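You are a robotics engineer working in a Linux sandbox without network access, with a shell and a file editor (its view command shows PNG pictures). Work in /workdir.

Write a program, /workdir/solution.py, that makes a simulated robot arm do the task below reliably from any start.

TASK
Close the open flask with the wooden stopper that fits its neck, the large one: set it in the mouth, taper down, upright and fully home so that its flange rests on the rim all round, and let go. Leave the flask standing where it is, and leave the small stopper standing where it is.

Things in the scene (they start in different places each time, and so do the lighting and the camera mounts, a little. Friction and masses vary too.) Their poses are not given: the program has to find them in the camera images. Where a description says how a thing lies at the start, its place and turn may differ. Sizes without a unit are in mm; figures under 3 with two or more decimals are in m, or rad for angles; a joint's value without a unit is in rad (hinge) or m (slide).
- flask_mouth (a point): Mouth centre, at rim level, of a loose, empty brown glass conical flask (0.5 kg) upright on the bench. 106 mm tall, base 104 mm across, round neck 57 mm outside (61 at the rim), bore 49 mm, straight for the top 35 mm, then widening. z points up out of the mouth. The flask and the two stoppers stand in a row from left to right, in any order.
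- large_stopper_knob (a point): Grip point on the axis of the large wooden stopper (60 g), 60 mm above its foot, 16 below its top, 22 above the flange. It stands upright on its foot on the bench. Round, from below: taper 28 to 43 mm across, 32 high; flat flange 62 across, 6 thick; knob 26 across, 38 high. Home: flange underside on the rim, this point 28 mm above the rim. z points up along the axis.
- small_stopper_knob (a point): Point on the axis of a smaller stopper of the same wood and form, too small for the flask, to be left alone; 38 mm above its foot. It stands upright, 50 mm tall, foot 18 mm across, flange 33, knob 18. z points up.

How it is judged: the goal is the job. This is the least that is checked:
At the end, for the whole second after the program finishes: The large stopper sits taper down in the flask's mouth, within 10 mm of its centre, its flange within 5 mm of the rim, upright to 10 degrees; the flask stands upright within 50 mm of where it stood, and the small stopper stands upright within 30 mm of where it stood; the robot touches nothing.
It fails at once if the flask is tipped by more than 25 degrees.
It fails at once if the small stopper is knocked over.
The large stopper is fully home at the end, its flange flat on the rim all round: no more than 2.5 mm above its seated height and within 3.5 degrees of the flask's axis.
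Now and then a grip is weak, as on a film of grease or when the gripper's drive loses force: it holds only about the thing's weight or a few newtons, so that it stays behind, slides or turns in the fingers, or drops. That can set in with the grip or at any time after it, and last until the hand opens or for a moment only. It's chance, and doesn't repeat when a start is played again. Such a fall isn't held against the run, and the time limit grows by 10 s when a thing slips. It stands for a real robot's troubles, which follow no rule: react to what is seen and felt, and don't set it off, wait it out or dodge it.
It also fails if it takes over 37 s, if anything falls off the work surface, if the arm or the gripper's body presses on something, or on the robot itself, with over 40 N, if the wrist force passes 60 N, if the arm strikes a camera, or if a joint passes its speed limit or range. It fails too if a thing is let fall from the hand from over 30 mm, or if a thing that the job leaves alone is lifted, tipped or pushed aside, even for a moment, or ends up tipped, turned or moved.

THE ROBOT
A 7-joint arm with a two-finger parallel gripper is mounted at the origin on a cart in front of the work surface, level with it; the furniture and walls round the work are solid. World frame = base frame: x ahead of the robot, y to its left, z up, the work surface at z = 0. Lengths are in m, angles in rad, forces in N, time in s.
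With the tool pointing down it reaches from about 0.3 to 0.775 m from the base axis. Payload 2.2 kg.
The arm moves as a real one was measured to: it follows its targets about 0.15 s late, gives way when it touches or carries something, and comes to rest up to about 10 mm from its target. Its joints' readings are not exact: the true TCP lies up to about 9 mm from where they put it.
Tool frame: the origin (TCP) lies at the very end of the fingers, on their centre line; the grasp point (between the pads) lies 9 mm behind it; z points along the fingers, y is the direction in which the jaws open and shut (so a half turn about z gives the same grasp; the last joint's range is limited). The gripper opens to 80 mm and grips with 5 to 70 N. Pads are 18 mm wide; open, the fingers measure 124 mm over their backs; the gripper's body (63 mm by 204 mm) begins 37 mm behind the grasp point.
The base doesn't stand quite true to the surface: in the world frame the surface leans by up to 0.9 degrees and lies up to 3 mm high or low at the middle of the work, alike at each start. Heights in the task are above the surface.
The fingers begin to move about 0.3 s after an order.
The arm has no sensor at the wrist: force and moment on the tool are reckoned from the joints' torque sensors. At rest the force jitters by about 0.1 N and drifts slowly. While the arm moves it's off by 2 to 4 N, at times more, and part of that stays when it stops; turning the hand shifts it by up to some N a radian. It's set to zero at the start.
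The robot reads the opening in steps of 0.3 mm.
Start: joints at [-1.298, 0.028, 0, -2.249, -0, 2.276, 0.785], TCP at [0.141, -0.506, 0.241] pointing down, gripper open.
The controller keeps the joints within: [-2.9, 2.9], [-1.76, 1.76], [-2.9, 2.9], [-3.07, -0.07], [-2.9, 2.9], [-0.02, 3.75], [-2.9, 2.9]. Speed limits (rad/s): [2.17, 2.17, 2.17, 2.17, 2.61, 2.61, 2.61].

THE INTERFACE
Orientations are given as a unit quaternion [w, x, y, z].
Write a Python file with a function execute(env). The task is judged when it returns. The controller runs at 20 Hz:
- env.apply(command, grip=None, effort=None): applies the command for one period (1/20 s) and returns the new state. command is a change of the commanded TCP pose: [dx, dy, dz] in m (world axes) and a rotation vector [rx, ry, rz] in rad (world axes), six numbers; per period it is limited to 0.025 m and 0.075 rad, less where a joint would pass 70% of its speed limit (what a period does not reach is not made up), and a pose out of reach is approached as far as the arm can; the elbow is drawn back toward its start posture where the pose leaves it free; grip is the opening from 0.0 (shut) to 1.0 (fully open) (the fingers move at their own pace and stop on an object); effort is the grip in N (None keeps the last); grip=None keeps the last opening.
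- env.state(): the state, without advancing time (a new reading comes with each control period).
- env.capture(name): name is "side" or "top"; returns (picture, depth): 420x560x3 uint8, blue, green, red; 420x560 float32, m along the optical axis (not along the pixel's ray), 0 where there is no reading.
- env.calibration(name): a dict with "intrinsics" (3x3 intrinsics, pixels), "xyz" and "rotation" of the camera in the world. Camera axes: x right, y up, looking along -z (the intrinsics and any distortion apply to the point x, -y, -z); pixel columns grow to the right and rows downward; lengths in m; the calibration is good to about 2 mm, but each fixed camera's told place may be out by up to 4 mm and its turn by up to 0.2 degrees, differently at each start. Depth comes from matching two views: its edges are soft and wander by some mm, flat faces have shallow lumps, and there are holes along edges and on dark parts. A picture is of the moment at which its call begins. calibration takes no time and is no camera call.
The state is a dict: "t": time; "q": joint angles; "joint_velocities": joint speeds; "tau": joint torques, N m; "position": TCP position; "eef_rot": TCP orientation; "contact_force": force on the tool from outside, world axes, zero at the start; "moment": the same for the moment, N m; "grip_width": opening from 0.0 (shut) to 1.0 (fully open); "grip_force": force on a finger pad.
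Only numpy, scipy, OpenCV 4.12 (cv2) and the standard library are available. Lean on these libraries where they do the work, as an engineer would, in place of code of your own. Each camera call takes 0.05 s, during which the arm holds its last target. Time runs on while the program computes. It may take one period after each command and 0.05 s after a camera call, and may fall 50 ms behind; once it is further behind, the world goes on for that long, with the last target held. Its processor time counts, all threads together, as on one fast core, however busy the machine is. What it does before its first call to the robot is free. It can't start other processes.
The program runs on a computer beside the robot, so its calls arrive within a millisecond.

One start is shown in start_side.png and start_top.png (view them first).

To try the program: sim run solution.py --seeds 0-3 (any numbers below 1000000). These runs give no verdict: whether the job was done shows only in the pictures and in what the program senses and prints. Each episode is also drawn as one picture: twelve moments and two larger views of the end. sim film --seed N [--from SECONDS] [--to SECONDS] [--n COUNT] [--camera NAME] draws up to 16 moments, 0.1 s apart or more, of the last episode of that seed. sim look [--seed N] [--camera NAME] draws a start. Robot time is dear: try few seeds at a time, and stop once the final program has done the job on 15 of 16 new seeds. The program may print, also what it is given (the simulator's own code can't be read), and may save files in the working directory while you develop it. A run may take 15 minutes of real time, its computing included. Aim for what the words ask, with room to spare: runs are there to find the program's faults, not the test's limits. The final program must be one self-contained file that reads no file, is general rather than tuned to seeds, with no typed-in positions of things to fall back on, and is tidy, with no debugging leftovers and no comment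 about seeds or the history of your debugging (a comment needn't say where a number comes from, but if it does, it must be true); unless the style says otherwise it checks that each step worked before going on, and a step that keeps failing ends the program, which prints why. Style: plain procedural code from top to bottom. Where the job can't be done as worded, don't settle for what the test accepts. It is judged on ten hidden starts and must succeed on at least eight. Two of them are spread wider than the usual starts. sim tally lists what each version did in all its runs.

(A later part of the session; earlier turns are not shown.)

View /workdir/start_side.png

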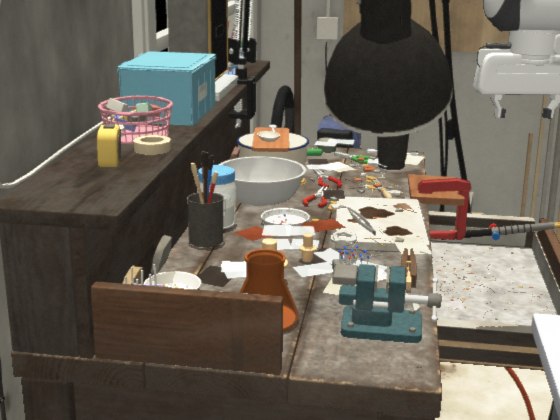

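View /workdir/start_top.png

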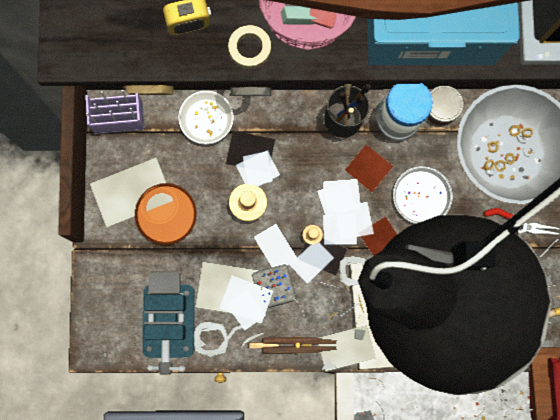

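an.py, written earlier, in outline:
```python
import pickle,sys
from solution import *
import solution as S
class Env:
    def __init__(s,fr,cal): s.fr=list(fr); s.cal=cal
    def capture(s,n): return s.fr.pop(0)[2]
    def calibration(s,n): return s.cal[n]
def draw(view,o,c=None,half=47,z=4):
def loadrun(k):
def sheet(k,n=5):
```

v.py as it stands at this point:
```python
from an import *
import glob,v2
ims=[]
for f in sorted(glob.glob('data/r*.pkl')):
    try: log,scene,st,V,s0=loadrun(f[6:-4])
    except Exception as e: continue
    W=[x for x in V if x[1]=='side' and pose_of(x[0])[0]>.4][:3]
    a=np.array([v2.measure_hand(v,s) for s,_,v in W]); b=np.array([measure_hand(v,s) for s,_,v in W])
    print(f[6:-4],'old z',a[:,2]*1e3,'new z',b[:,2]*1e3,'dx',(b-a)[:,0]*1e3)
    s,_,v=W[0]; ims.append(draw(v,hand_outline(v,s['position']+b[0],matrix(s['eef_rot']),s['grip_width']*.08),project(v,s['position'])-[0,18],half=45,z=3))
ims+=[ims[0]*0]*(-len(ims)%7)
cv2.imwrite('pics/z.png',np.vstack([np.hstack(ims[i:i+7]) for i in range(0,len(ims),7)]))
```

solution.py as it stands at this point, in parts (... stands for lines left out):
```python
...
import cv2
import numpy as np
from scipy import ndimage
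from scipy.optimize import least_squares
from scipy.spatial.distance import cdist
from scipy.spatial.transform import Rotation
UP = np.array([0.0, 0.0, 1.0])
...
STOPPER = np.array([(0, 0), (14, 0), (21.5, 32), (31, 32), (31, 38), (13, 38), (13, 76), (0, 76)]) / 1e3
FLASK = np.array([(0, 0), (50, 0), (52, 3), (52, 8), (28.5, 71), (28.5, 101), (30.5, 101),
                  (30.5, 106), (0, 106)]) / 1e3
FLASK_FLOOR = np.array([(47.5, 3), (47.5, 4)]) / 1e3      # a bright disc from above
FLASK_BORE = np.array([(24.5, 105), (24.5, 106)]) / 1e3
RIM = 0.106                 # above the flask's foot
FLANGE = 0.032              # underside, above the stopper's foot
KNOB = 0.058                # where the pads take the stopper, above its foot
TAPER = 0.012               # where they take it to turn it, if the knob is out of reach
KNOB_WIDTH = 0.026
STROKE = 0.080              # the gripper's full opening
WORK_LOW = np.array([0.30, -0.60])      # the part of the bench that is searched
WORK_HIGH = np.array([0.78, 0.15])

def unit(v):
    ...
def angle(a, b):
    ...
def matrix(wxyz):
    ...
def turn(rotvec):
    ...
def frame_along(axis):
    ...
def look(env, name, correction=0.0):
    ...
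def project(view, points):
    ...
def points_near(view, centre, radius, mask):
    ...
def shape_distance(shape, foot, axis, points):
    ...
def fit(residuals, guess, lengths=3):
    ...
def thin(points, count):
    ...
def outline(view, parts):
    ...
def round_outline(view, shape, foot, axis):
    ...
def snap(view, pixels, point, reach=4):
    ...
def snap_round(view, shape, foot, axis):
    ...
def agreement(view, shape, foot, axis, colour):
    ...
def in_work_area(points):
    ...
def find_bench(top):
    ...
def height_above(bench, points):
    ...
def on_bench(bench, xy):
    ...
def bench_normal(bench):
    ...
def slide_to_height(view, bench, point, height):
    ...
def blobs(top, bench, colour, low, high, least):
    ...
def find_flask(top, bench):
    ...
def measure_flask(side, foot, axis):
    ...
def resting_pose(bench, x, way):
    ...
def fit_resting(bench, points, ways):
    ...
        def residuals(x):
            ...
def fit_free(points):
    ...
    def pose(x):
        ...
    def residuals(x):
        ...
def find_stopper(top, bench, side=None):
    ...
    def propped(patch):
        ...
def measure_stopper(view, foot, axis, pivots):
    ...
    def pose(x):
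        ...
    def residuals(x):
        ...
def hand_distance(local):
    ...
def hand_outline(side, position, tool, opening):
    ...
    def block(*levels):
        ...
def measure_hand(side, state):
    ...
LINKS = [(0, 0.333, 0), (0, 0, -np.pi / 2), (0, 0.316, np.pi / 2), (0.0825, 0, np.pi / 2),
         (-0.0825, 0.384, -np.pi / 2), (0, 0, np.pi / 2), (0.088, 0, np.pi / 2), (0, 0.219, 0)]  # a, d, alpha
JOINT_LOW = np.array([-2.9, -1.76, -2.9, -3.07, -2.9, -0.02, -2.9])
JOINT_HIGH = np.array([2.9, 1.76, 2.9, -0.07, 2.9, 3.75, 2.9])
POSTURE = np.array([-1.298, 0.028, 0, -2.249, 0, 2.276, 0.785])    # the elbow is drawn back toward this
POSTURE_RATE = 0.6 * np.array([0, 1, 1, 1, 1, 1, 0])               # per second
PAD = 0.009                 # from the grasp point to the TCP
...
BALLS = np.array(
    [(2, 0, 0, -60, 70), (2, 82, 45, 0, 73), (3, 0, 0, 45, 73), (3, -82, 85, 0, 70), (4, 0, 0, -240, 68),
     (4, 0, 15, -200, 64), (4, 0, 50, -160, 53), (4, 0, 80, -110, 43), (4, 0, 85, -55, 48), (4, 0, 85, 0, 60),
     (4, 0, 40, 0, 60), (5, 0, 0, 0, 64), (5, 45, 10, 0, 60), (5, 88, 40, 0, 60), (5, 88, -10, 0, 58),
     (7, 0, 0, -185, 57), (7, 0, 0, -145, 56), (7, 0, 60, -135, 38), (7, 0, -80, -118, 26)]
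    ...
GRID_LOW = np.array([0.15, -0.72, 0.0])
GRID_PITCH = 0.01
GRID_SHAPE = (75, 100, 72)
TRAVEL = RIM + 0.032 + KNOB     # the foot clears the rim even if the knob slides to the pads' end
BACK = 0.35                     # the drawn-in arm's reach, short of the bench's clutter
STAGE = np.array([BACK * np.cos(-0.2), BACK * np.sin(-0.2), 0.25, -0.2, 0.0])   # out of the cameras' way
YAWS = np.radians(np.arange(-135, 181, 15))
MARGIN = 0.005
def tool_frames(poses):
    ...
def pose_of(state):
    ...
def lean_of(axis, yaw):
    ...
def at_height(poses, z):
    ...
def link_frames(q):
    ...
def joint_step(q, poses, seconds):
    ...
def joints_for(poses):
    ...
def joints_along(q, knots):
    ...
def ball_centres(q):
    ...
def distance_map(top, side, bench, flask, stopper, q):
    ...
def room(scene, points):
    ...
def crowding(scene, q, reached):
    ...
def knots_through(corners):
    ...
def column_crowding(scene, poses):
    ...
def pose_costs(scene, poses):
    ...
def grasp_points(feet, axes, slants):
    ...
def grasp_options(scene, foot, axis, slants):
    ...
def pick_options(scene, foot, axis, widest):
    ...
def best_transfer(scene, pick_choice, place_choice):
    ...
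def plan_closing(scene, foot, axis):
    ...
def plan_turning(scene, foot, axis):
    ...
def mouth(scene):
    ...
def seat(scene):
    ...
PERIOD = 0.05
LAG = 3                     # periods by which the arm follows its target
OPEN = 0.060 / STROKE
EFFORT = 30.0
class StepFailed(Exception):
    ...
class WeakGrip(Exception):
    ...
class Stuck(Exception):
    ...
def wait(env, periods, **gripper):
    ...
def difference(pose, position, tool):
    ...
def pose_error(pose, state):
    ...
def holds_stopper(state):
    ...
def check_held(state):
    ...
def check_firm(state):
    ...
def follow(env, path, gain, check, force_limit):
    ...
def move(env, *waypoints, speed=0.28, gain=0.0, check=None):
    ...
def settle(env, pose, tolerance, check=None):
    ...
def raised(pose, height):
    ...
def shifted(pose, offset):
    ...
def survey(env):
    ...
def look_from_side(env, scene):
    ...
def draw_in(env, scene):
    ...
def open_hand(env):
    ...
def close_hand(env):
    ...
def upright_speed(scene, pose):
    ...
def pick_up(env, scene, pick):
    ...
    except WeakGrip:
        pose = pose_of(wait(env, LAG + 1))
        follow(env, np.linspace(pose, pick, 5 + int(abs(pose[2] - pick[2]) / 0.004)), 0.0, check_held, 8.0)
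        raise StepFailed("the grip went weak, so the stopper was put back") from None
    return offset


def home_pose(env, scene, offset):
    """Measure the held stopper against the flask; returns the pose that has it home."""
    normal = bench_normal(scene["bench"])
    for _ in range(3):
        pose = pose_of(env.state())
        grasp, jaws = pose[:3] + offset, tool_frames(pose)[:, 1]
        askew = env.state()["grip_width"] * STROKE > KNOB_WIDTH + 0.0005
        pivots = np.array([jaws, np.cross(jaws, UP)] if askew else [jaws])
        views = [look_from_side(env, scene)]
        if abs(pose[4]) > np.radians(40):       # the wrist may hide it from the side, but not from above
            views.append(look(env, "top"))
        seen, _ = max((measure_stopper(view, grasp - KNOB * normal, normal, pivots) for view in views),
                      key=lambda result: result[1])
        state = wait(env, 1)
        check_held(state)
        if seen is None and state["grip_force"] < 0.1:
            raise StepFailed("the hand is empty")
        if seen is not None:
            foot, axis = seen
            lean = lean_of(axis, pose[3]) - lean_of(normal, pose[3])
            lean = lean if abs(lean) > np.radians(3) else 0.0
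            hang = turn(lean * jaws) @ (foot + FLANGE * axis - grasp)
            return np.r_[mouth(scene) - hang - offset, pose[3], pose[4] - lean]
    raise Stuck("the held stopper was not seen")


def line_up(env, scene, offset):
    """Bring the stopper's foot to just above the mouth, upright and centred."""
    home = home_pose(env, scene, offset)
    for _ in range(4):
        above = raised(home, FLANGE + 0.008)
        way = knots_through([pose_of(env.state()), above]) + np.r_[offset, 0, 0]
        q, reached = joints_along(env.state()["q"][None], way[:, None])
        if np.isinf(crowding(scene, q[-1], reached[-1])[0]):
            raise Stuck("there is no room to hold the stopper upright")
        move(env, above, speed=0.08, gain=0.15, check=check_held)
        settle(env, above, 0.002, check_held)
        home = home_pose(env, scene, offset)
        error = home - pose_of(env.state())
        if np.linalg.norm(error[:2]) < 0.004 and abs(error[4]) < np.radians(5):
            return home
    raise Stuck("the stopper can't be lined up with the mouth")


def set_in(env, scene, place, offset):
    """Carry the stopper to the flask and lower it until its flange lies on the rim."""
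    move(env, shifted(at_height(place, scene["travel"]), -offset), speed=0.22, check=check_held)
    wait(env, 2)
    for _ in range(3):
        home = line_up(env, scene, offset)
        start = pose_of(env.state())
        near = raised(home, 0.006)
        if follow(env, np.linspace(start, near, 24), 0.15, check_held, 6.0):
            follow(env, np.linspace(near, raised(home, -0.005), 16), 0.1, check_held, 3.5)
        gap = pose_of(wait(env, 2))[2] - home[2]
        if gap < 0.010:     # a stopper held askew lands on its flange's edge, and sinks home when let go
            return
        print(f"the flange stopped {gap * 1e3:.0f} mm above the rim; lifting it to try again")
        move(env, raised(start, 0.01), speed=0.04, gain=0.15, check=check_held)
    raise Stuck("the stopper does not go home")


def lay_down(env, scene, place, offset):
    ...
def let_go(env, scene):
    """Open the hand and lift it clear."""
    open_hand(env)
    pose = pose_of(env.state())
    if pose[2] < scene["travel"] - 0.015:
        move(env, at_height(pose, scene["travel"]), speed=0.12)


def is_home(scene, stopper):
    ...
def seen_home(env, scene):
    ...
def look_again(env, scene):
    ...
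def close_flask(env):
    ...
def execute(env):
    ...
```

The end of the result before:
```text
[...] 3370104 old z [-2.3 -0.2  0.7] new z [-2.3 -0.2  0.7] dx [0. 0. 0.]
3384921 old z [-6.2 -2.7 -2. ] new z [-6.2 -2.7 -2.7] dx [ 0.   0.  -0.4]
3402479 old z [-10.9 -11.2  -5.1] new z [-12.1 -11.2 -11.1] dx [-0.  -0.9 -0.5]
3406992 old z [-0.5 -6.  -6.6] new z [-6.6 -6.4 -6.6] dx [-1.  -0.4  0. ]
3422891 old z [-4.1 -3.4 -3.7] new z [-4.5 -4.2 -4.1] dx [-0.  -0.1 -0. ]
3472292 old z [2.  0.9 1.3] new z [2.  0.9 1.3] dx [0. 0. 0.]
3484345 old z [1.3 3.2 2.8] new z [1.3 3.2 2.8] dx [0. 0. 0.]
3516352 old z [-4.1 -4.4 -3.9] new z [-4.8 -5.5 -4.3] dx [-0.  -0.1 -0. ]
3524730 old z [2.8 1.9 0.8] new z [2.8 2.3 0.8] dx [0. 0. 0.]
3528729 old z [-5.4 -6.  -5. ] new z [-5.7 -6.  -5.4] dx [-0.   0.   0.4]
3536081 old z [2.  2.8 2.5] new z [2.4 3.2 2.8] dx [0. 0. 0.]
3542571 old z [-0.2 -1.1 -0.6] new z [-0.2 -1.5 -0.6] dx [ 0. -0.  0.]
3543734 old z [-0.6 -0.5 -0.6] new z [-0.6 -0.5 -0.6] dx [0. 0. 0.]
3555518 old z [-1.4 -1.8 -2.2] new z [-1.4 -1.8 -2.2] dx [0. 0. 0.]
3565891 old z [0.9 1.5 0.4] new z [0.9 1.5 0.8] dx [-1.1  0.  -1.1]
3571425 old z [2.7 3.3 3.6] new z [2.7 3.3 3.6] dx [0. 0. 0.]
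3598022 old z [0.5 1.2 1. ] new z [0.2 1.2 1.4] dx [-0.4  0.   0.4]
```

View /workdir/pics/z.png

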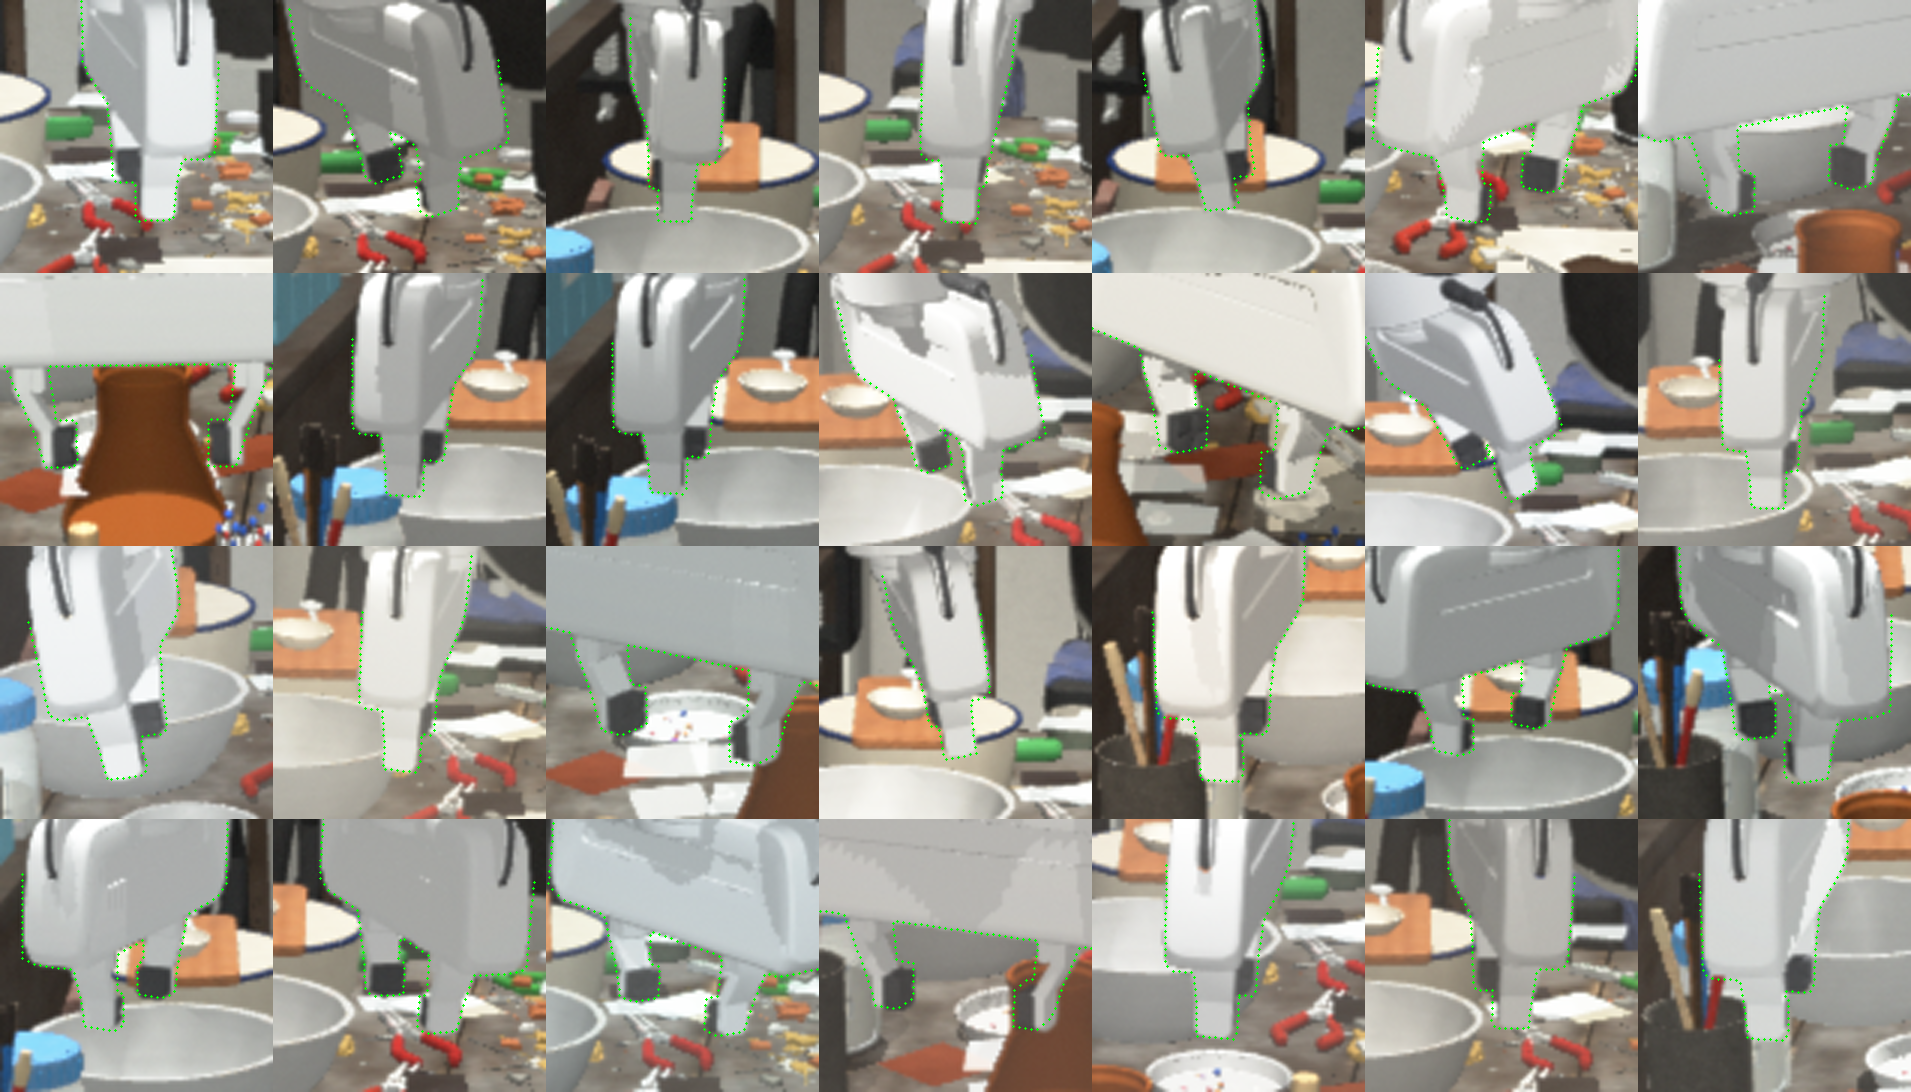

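```bash
cd /workdir; python3 - <<'E'
s=open('solution.py').read()
def rep(a,b):
    global s
    assert s.count(a)==1,a
    s=s.replace(a,b)
rep("KNOB = 0.058","KNOB = 0.060")
rep("np.linspace(start, near, 24)","np.linspace(start, near, 34)")
rep('''    """Open the hand and lift it clear."""
''','''    """Open the hand and lift it clear."""
    env.apply([0, 0, 0.004, 0, 0, 0], grip=OPEN)        # ease off, or the fingers sink onto the flange
''')
open('solution.py','w').write(s)
E
sim run solution.py --seeds 211 | grep -v -e drawn -e printed; sim tally | tail -1;  sim run solution.py --seeds 300-307 | grep -v -e drawn -e printed; sim tally | tail -1
```

```text
seed 211: ran (18.35 s, 0.2 s of it while the program computed)
  peaks (forces smoothed over 0.04 s; joint_speed as a share of its limit): {'wrist_N': 4.43, 'joint_speed': 0.63}
    the stopper is home
1 run
version 17, solution.py as it stands: 1 runs, on seeds 211; peak wrist force 4 N, highest fall 0 mm, largest shift of a thing to be left alone 0 mm
seed 300: ran (16.53 s, 0.18 s of it while the program computed)
  peaks (forces smoothed over 0.04 s; joint_speed as a share of its limit): {'wrist_N': 4.1, 'joint_speed': 0.62}
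    the stopper is home
seed 301: ran (17.69 s, 0.19 s of it while the program computed)
  peaks (forces smoothed over 0.04 s; joint_speed as a share of its limit): {'wrist_N': 2.85, 'joint_speed': 0.58}
    the stopper is home
seed 302: ran (18.41 s, 0.21 s of it while the program computed)
  peaks (forces smoothed over 0.04 s; joint_speed as a share of its limit): {'wrist_N': 4.41, 'joint_speed': 0.6}
    the stopper is home
seed 303: ran (16.83 s, 0.18 s of it while the program computed)
  peaks (forces smoothed over 0.04 s; joint_speed as a share of its limit): {'wrist_N': 4.16, 'joint_speed': 0.58}
    the stopper is home
seed 304: ran (16.25 s, 0.05 s of it while the program computed)
  peaks (forces smoothed over 0.04 s; joint_speed as a share of its limit): {'wrist_N': 3.93, 'joint_speed': 0.62}
    the stopper is home
seed 305: ran (16.15 s, 0.25 s of it while the program computed)
  peaks (forces smoothed over 0.04 s; joint_speed as a share of its limit): {'wrist_N': 3.94, 'joint_speed': 0.61}
    the stopper is home
seed 306: ran (16.37 s, 0.12 s of it while the program computed)
  peaks (forces smoothed over 0.04 s; joint_speed as a share of its limit): {'wrist_N': 5.34, 'joint_speed': 0.58}
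    the stopper is home
seed 307: ran (16.26 s, 0.06 s of it while the program computed)
  peaks (forces smoothed over 0.04 s; joint_speed as a share of its limit): {'wrist_N': 2.85, 'joint_speed': 0.58}
    the stopper is home
8 run
version 17, solution.py as it stands: 9 runs, on seeds 211,300-307; peak wrist force 5 N, highest fall 0 mm, largest shift of a thing to be left alone 0 mm
```

```bash
cd /workdir; sim run solution.py --seeds 308-315 | grep -v -e drawn -e printed; sim tally; cat > v.py <<'E'
import cv2,glob,numpy as np
ims=[]
for s in range(300,316):
    im=cv2.imread(sorted(glob.glob(f'pics/film_*_{s}.png'))[-1]); c=cv2.resize(im[840:1010,790:1000],None,fx=2.2,fy=2.2,interpolation=cv2.INTER_CUBIC)
    c=(255*(c/255.)**.7).astype('u1'); cv2.putText(c,str(s),(5,20),0,.7,(0,255,255),2); ims.append(c)
cv2.imwrite('pics/z.png',np.vstack([np.hstack(ims[i:i+4]) for i in range(0,16,4)]))
E
python3 v.py; awk 'length>120' solution.py; grep -n -i -E "seed|debug|pickle" solution.py; wc -l solution.py
```

View /workdir/pics/z.png

```text
seed 308: ran (17.76 s, 0.16 s of it while the program computed)
  peaks (forces smoothed over 0.04 s; joint_speed as a share of its limit): {'wrist_N': 2.92, 'joint_speed': 0.61}
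    the stopper is home
seed 309: ran (19.16 s, 0.11 s of it while the program computed)
  peaks (forces smoothed over 0.04 s; joint_speed as a share of its limit): {'wrist_N': 2.86, 'joint_speed': 0.57}
    the stopper is home
seed 310: ran (17.65 s, 0.1 s of it while the program computed)
  peaks (forces smoothed over 0.04 s; joint_speed as a share of its limit): {'wrist_N': 4.66, 'joint_speed': 0.57}
    the stopper is home
seed 311: ran (15.91 s, 0.11 s of it while the program computed)
  peaks (forces smoothed over 0.04 s; joint_speed as a share of its limit): {'wrist_N': 2.85, 'joint_speed': 0.52}
    the stopper is home
seed 312: ran (15.8 s, 0.05 s of it while the program computed)
  peaks (forces smoothed over 0.04 s; joint_speed as a share of its limit): {'wrist_N': 2.85, 'joint_speed': 0.61}
    the stopper is home
seed 313: ran (17.02 s, 0.12 s of it while the program computed)
  peaks (forces smoothed over 0.04 s; joint_speed as a share of its limit): {'wrist_N': 2.85, 'joint_speed': 0.61}
    the stopper is home
seed 314: ran (16.42 s, 0.07 s of it while the program computed)
  peaks (forces smoothed over 0.04 s; joint_speed as a share of its limit): {'wrist_N': 3.9, 'joint_speed': 0.51}
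    the stopper is home
seed 315: ran (12.92 s, 0.12 s of it while the program computed)
  peaks (forces smoothed over 0.04 s; joint_speed as a share of its limit): {'wrist_N': 2.85, 'joint_speed': 0.51}
    stopped: there is no room to hold the stopper upright
8 run
versions 1-5: 23 runs
version 6, devdrop.py: 5 runs, on seeds 21-22,24-26; peak wrist force 16 N, highest fall 111 mm, largest shift of a thing to be left alone 9 mm
version 7, devweak.py: 1 runs, on seeds 16; peak wrist force 4 N, highest fall 1 mm, largest shift of a thing to be left alone 0 mm
version 8, devdrop.py: 4 runs, on seeds 22,24-25,27; peak wrist force 14 N, highest fall 113 mm, largest shift of a thing to be left alone 0 mm
version 9, dev.py: 8 runs, on seeds 30-37; peak wrist force 5 N, highest fall 0 mm, largest shift of a thing to be left alone 0 mm
version 10, devdrop.py: 2 runs, on seeds 25-26; peak wrist force 3 N, highest fall 92 mm, largest shift of a thing to be left alone 0 mm
version 11, devcock.py: 2 runs, on seeds 30,37; peak wrist force 3 N, highest fall 16 mm, largest shift of a thing to be left alone 0 mm
version 12, devcock.py: 3 runs, on seeds 30-31,33; peak wrist force 6 N, highest fall 36 mm, largest shift of a thing to be left alone 0 mm
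version 13, solution.py: 16 runs, on seeds 100-115; peak wrist force 6 N, highest fall 0 mm, largest shift of a thing to be left alone 4 mm
version 14, dev.py: 2 runs, on seeds 100,109; peak wrist force 5 N, highest fall 0 mm, largest shift of a thing to be left alone 0 mm
version 15, solution.py: 16 runs, on seeds 200-215; peak wrist force 6 N, highest fall 0 mm, largest shift of a thing to be left alone 6 mm
version 16, dev.py: 2 runs, on seeds 206,211; peak wrist force 4 N, highest fall 0 mm, largest shift of a thing to be left alone 2 mm
version 17, solution.py as it stands: 17 runs, on seeds 211,300-315; peak wrist force 5 N, highest fall 0 mm, largest shift of a thing to be left alone 0 mm
    Shifts go up to about reach pixels, small ones being preferred. Returns the shifted point and the mean edge strength."""
971 solution.py
```

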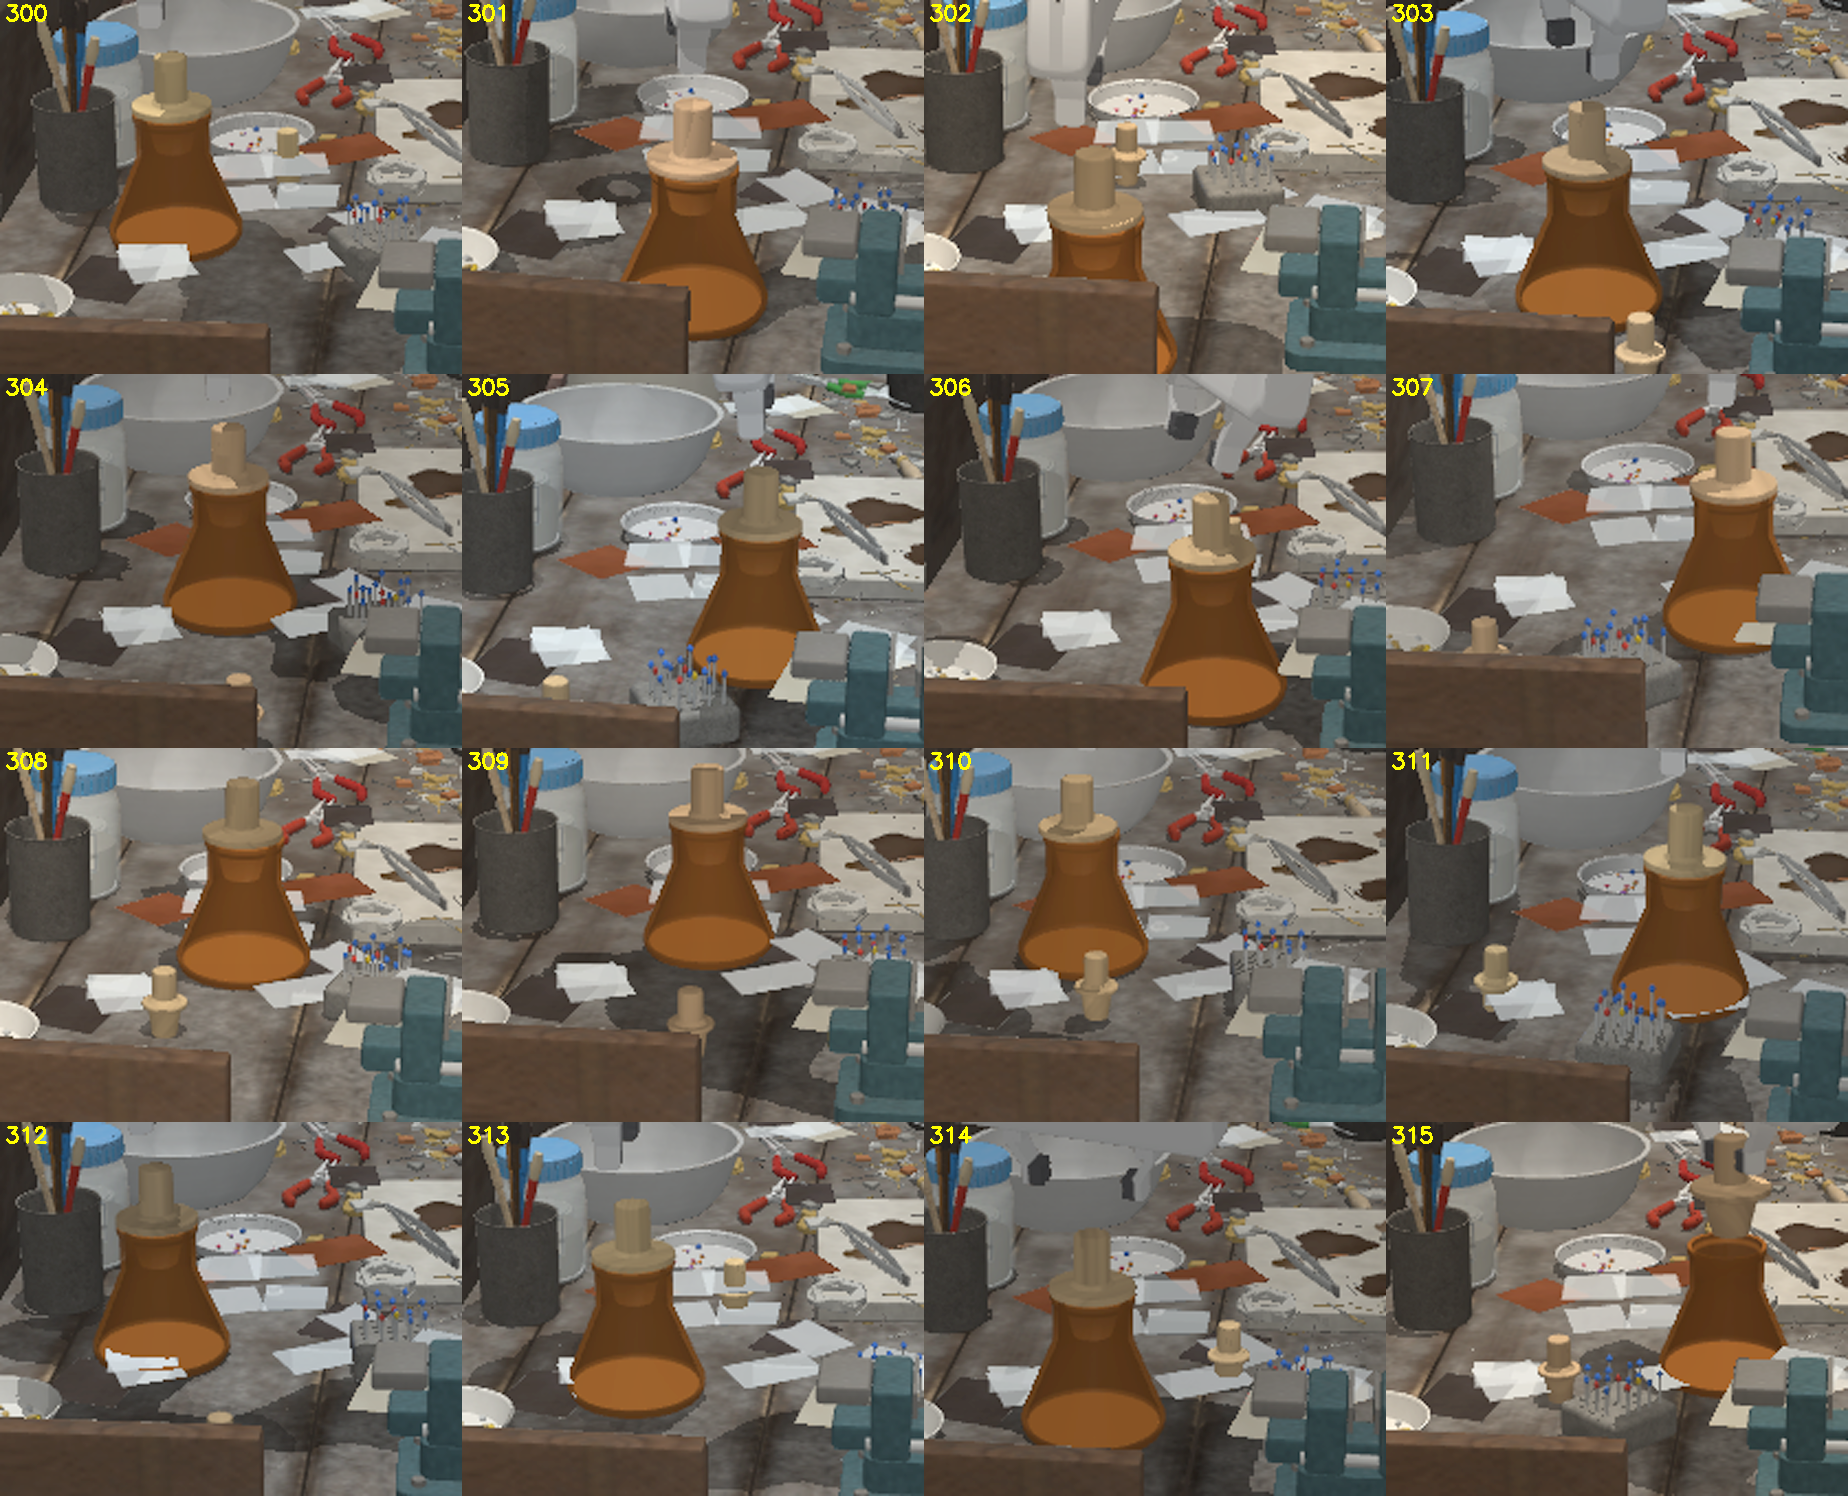

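```bash
cd /workdir; cp solution.py v3.py; cat solution.py harness.py > dev.py; sim run dev.py --seeds 315 | tee /tmp/o.txt; K=$(grep key /tmp/o.txt | awk '{print $2}'); cat > v.py <<E
from an import *
log,scene,st,V,s0=loadrun($K); occ=GRID_LOW+GRID_PITCH*np.argwhere(scene['distances']==0); s,_,v=V[0]; off=measure_hand(v,s)
for s,_,v in V[1:4]:
    p=pose_of(s); print(s['t'],p[:3]*1e3,np.degrees(p[3:]))
    for dy in (0,-15,15,30,45):
      o=[]
      for dt in (-6,-3,0,3):
        way=knots_through([p,p+np.r_[0,0,0,np.radians([dy,dt])]])+np.r_[off,0,0]; q,r=joints_along(s['q'][None],way[:,None]); C=ball_centres(q[-1])[0]; g=room(scene,C)-BALLS[:,4]
        o.append((round(g[:19].min()*1e3),int(g[:19].argmin()),bool(r[-1][0])))
      print('  ',dy,o)
E
python3 v.py
```

```text
seed 315: ran (17.17 s, 0.23 s of it while the program computed)
  peaks (forces smoothed over 0.04 s; joint_speed as a share of its limit): {'wrist_N': 2.85, 'joint_speed': 0.51}
  printed:
      0.4 survey flask [ 472.4 -267.7    7.2] stopper [508.9 -16.4   8.2] corr [-2.2 -0.7  8.3]
      2.5 plan_closing [508.9 -16.7  68.2][45.  -0.2] [ 472.4 -268.   141.2][45.  0.][0.  1.5]
      8.2 pick_up offset [-6.7  2.   4.6] w 25.2 f 30.0
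      9.9 home_pose to home [  1.2  -5.9 -63.4][-0.2  0. ] in hand [ 3.8  2.8 -0.8] F [-1.9  2.3  0.1]
     11.7 home_pose to home [  2.8  -2.6 -40.7][0.  0.1] in hand [ 2.4  3.7 -1.5] F [-1.2  2.8 -0.3]
     14.9 open_hand None
     15.8 is_home err [ 1.  -1.   0.6] tilt 1.5
    the stopper is home
    key 3506788
seed 315 drawn, picture: /workdir/pics/film_102_315.png
1 run
9.775 [ 473.7 -267.9  200.7] [45.   0.6]
   0 [(3, 13, True), (13, 13, True), (24, 13, True), (36, 13, True)]
   -15 [(6, 13, True), (14, 13, True), (24, 13, True), (33, 17, True)]
   15 [(2, 13, True), (13, 13, True), (25, 13, True), (37, 13, True)]
   30 [(3, 13, True), (13, 13, True), (25, 13, True), (36, 13, True)]
   45 [(5, 13, True), (14, 13, True), (24, 13, True), (35, 13, True)]
11.625 [ 474.8 -271.9  178.2] [44.9  0.3]
   0 [(2, 13, True), (14, 13, True), (27, 13, True), (40, 13, True)]
   -15 [(5, 13, True), (16, 13, True), (23, 17, True), (29, 17, True)]
   15 [(1, 13, True), (14, 13, True), (27, 13, True), (40, 13, True)]
   30 [(3, 13, True), (15, 13, True), (27, 13, True), (39, 13, True)]
   45 [(5, 13, True), (16, 13, True), (27, 13, True), (38, 13, True)]
15.775 [ 485.3 -278.3  204.7] [45.4 -0.4]
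   0 [(-5, 13, True), (6, 13, True), (17, 13, True), (30, 13, True)]
   -15 [(-3, 13, True), (7, 13, True), (18, 13, True), (29, 13, True)]
   15 [(-5, 13, True), (6, 13, True), (17, 13, True), (29, 13, True)]
   30 [(-3, 13, True), (7, 13, True), (18, 13, True), (29, 13, True)]
   45 [(1, 13, True), (10, 13, True), (18, 13, True), (27, 13, True)]
```

```bash
cd /workdir; python3 - <<'E'
s=open('solution.py').read()
def rep(a,b):
    global s
    assert s.count(a)==1,a
    s=s.replace(a,b)
rep('''        way = knots_through([pose_of(env.state()), above]) + np.r_[offset, 0, 0]
        q, reached = joints_along(env.state()["q"][None], way[:, None])
        if np.isinf(crowding(scene, q[-1], reached[-1])[0]):
            raise Stuck("there is no room to hold the stopper upright")
''','')
rep('''            lean = lean if abs(lean) > np.radians(3) else 0.0
''','''            if abs(lean) < np.radians(3):
                lean = 0.0
            elif not can_reach(env, scene, np.r_[mouth(scene) + KNOB * UP, pose[3], pose[4] - lean]):
                if abs(lean) > np.radians(12):      # up to this, the taper still enters the bore
                    raise Stuck("there is no room to hold the stopper upright")
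                lean = 0.0
''')
rep('''def home_pose(''','''def can_reach(env, scene, pose):
    """Whether the arm, going from where it is, would be clear at a pose."""
    state = env.state()
    q, reached = joints_along(state["q"][None], knots_through([pose_of(state), pose])[:, None])
    return np.isfinite(crowding(scene, q[-1], reached[-1])[0])


def home_pose(''')
rep('''    Shifts go up to about reach pixels, small ones being preferred. Returns the shifted point and the mean edge strength."""''','''    Shifts go up to about reach pixels, small ones being preferred. Returns the shifted point
    and the mean edge strength."""''')
open('solution.py','w').write(s)
E
cat > lean.py <<'E'

_ms=measure_stopper; _cr=can_reach
def measure_stopper(view,foot,axis,pivots):
    r,sh=_ms(view,foot,axis,pivots)
    if r is not None and len(pivots)==1:
        a=turn(-np.radians(8)*pivots[0])@r[1]; r=(r[0]+FLANGE*(r[1]-a),a)
    return r,sh
def can_reach(*a):
    r=_cr(*a); print('can_reach',r); return r
E
cat solution.py harness.py lean.py > devlean.py; sim run devlean.py --seeds 315 | grep -v drawn; sim run solution.py --seeds 400-403 | grep -v -e drawn -e printed; sim tally | tail -2
sed -i 's/.*//' v.py; cat > v.py <<'E'
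import cv2,glob,numpy as np,os
ims=[cv2.imread(max(glob.glob(f'pics/film_*_{s}.png'),key=os.path.getmtime))[820:1020,780:1000] for s in (315,400,401,402,403)]
cv2.imwrite('pics/z.png',(255*(cv2.resize(np.hstack(ims),None,fx=1.7,fy=1.7,interpolation=cv2.INTER_CUBIC)/255.)**.7).astype('u1'))
E
python3 v.py
```

View /workdir/pics/z.png

```text
seed 315: ran (17.07 s, 0.17 s of it while the program computed)
  peaks (forces smoothed over 0.04 s; joint_speed as a share of its limit): {'wrist_N': 2.85, 'joint_speed': 0.51}
  printed:
      0.4 survey flask [ 472.4 -267.7    7.2] stopper [508.9 -16.4   8.2] corr [-2.2 -0.7  8.3]
      2.5 plan_closing [508.9 -16.7  68.2][45.  -0.2] [ 472.4 -268.   141.2][45.  0.][0.  1.5]
      8.2 pick_up offset [-6.7  2.   4.6] w 25.2 f 30.0
    can_reach True
      9.9 home_pose to home [ -1.   -8.2 -64.1][-0.2 -6.4] in hand [ 6.1  5.1 -0.1] F [-1.9  2.3  0.1]
     11.9 home_pose to home [  1.   -0.6 -41.5][-0.2 -0.2] in hand [ 5.3  5.4 -0.2] F [-0.7  2.1 -0.5]
     14.8 open_hand None
     15.8 is_home err [ 0.9 -0.3  0.5] tilt 1.8
    the stopper is home
    key 3506788
1 run
seed 400: ran (15.91 s, 0.16 s of it while the program computed)
  peaks (forces smoothed over 0.04 s; joint_speed as a share of its limit): {'wrist_N': 3.28, 'joint_speed': 0.56}
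    the stopper is home
seed 401: ran (16.81 s, 0.06 s of it while the program computed)
  peaks (forces smoothed over 0.04 s; joint_speed as a share of its limit): {'wrist_N': 2.85, 'joint_speed': 0.61}
    the stopper is home
seed 402: ran (17.05 s, 0.1 s of it while the program computed)
  peaks (forces smoothed over 0.04 s; joint_speed as a share of its limit): {'wrist_N': 4.36, 'joint_speed': 0.62}
    the stopper is home
seed 403: ran (17.79 s, 0.14 s of it while the program computed)
  peaks (forces smoothed over 0.04 s; joint_speed as a share of its limit): {'wrist_N': 2.85, 'joint_speed': 0.53}
    the stopper is home
4 run
version 19, devlean.py: 1 runs, on seeds 315; peak wrist force 3 N, highest fall 1 mm, largest shift of a thing to be left alone 0 mm
version 20, solution.py as it stands: 4 runs, on seeds 400-403; peak wrist force 4 N, highest fall 0 mm, largest shift of a thing to be left alone 0 mm
```

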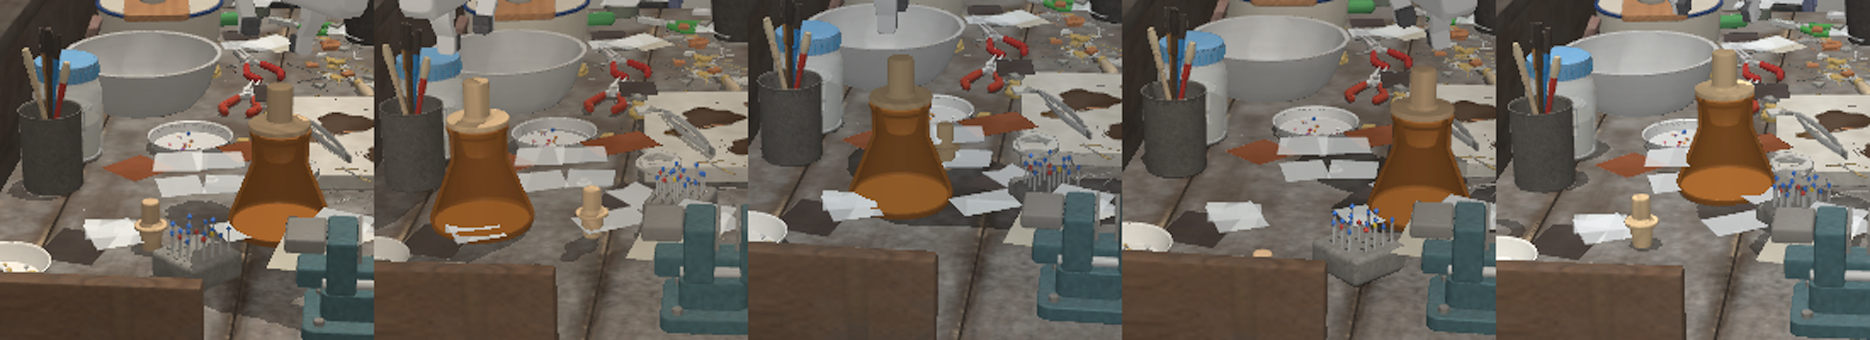

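```bash
cd /workdir; sed -i 's/radians(8)/radians(11)/' lean.py; cat solution.py harness.py lean.py > devlean.py; sim run devlean.py --seeds 315 | grep -v drawn; sim run solution.py --seeds 404-409 | grep -v -e drawn -e printed;  sim run solution.py --seeds 410-415 | grep -v -e drawn -e printed; sim tally | tail -3
cat > v.py <<'E'
import cv2,glob,numpy as np,os
ims=[cv2.resize(cv2.imread(max(glob.glob(f'pics/film_*_{s}.png'),key=os.path.getmtime))[830:1020,780:1000],None,fx=2.1,fy=2.1,interpolation=cv2.INTER_CUBIC) for s in range(404,416)]
cv2.imwrite('pics/z.png',(255*(np.vstack([np.hstack(ims[i:i+4]) for i in (0,4,8)])/255.)**.7).astype('u1'))
E
python3 v.py
```

View /workdir/pics/z.png

```text
seed 315: ran (12.92 s, 0.12 s of it while the program computed)
  peaks (forces smoothed over 0.04 s; joint_speed as a share of its limit): {'wrist_N': 2.85, 'joint_speed': 0.51}
  printed:
      0.4 survey flask [ 472.4 -267.7    7.2] stopper [508.9 -16.4   8.2] corr [-2.2 -0.7  8.3]
      2.5 plan_closing [508.9 -16.7  68.2][45.  -0.2] [ 472.4 -268.   141.2][45.  0.][0.  1.5]
      8.1 pick_up offset [-6.4  1.8  4.7] w 25.2 f 30.0
    can_reach False
      9.8 home_pose to home [  1.7  -6.3 -63.4][-0.2  0. ] in hand [ 3.6  3.2 -0.7] F [-1.2  2.2 -0.6]
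    can_reach False
    stopped: there is no room to hold the stopper upright
    key 3506788
1 run
seed 404: ran (17.2 s, 0.15 s of it while the program computed)
  peaks (forces smoothed over 0.04 s; joint_speed as a share of its limit): {'wrist_N': 3.39, 'joint_speed': 0.56}
    the stopper is home
seed 405: ran (16.8 s, 0.1 s of it while the program computed)
  peaks (forces smoothed over 0.04 s; joint_speed as a share of its limit): {'wrist_N': 2.85, 'joint_speed': 0.62}
    the stopper is home
seed 406: ran (16.05 s)
  peaks (forces smoothed over 0.04 s; joint_speed as a share of its limit): {'wrist_N': 2.84, 'joint_speed': 0.59}
    the stopper is home
seed 407: ran (16.8 s, 0.05 s of it while the program computed)
  peaks (forces smoothed over 0.04 s; joint_speed as a share of its limit): {'wrist_N': 5.03, 'joint_speed': 0.59}
    the stopper is home
seed 408: ran (27.0 s, 0.2 s of it while the program computed)
  peaks (forces smoothed over 0.04 s; joint_speed as a share of its limit): {'wrist_N': 2.85, 'joint_speed': 0.57}
    the grip went weak, so the stopper was put back
    the stopper is home
seed 409: ran (27.28 s, 0.28 s of it while the program computed)
  peaks (forces smoothed over 0.04 s; joint_speed as a share of its limit): {'wrist_N': 5.22, 'joint_speed': 0.57}
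    the grip went weak, so the stopper was put back
    the stopper is home
6 run
seed 410: ran (19.52 s, 0.92 s of it while the program computed)
  peaks (forces smoothed over 0.04 s; joint_speed as a share of its limit): {'wrist_N': 2.85, 'joint_speed': 0.63}
    the stopper is home
seed 411: ran (18.45 s, 0.2 s of it while the program computed)
  peaks (forces smoothed over 0.04 s; joint_speed as a share of its limit): {'wrist_N': 2.84, 'joint_speed': 0.53}
    the stopper is home
seed 412: ran (16.72 s, 0.17 s of it while the program computed)
  peaks (forces smoothed over 0.04 s; joint_speed as a share of its limit): {'wrist_N': 4.68, 'joint_speed': 0.56}
    the stopper is home
seed 413: ran (16.27 s, 0.17 s of it while the program computed)
  peaks (forces smoothed over 0.04 s; joint_speed as a share of its limit): {'wrist_N': 5.67, 'joint_speed': 0.57}
    the stopper is home
seed 414: ran (17.26 s, 0.11 s of it while the program computed)
  peaks (forces smoothed over 0.04 s; joint_speed as a share of its limit): {'wrist_N': 4.59, 'joint_speed': 0.56}
    the stopper is home
seed 415: ran (26.9 s, 0.2 s of it while the program computed)
  peaks (forces smoothed over 0.04 s; joint_speed as a share of its limit): {'wrist_N': 3.04, 'joint_speed': 0.51}
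    the grip went weak, so the stopper was put back
    the stopper is home
6 run
version 19, devlean.py: 1 runs, on seeds 315; peak wrist force 3 N, highest fall 1 mm, largest shift of a thing to be left alone 0 mm
version 20, solution.py as it stands: 16 runs, on seeds 400-415; peak wrist force 6 N, highest fall 0 mm, largest shift of a thing to be left alone 0 mm
version 21, devlean.py: 1 runs, on seeds 315; peak wrist force 3 N, highest fall 0 mm, largest shift of a thing to be left alone 0 mm
```

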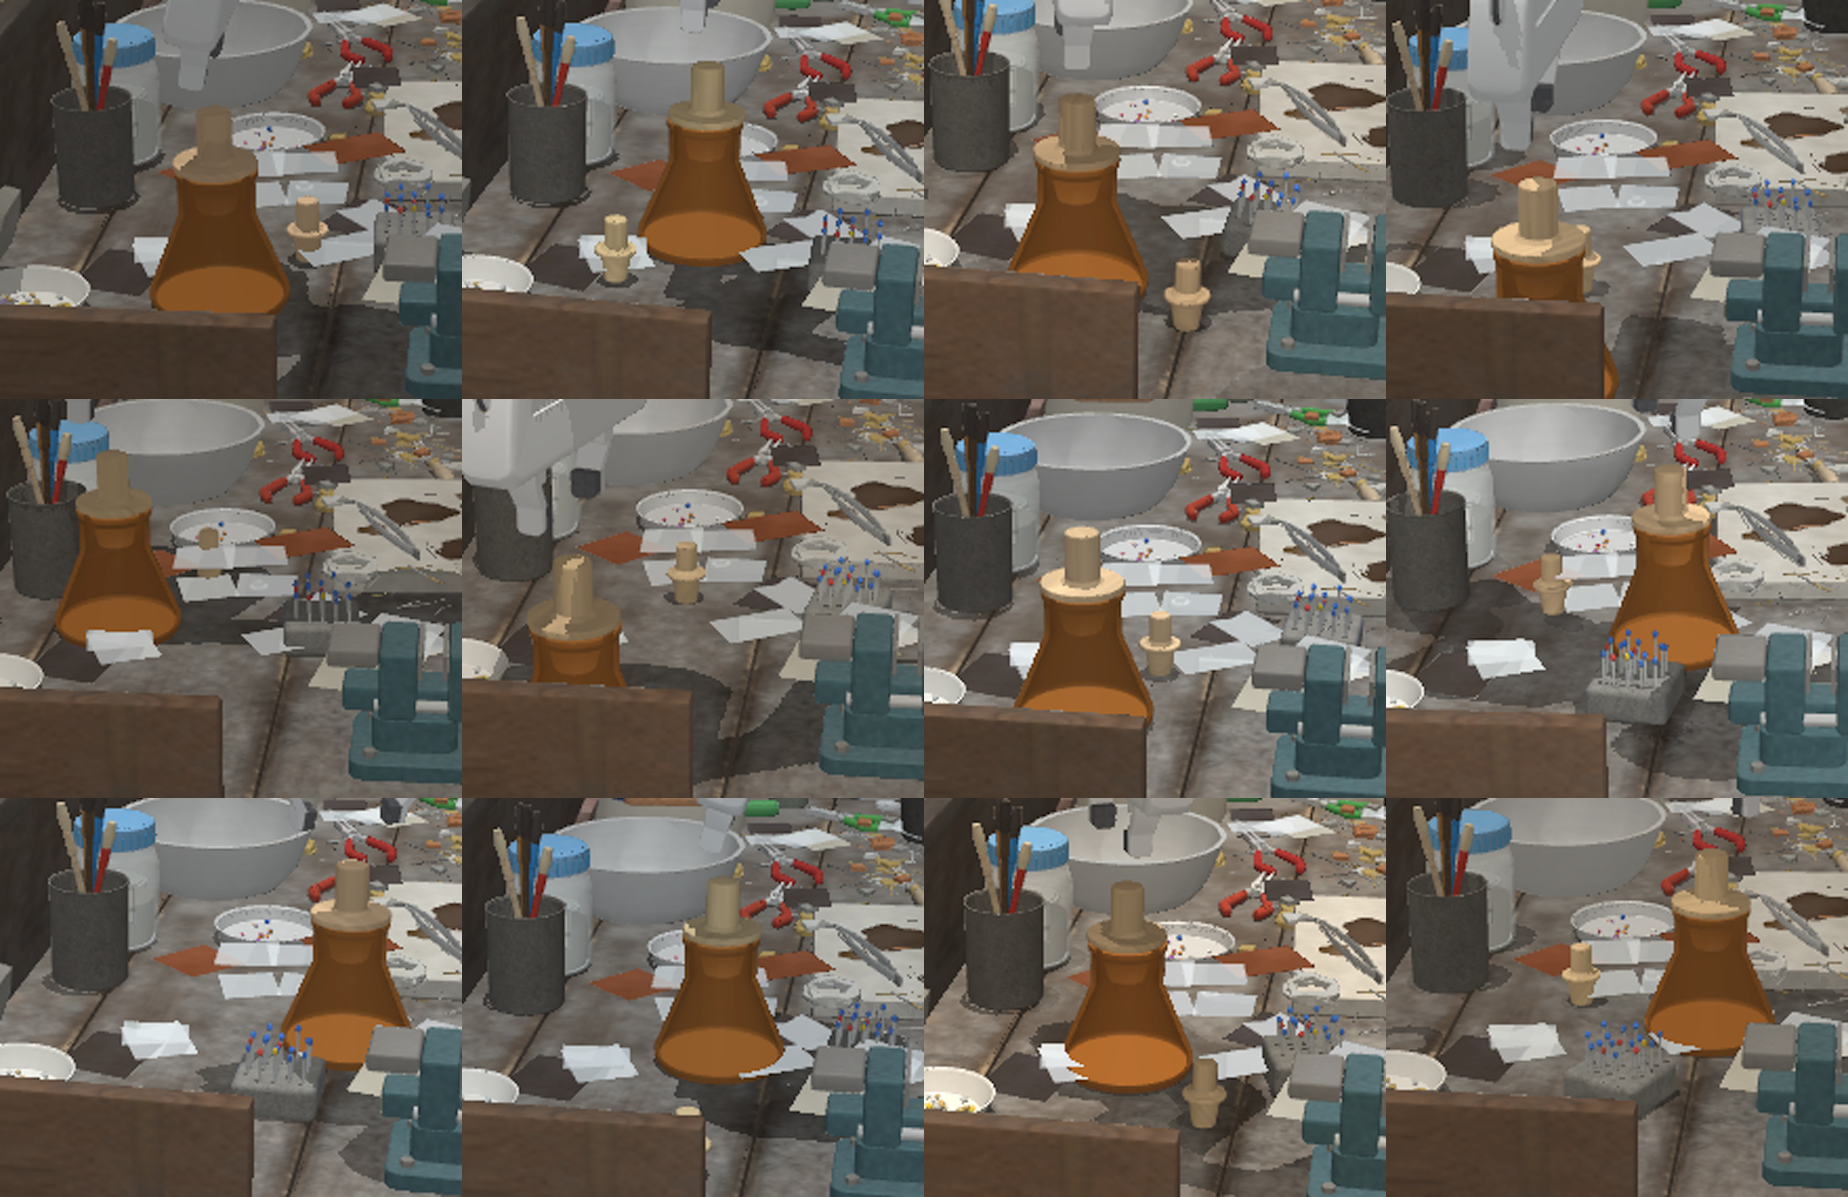

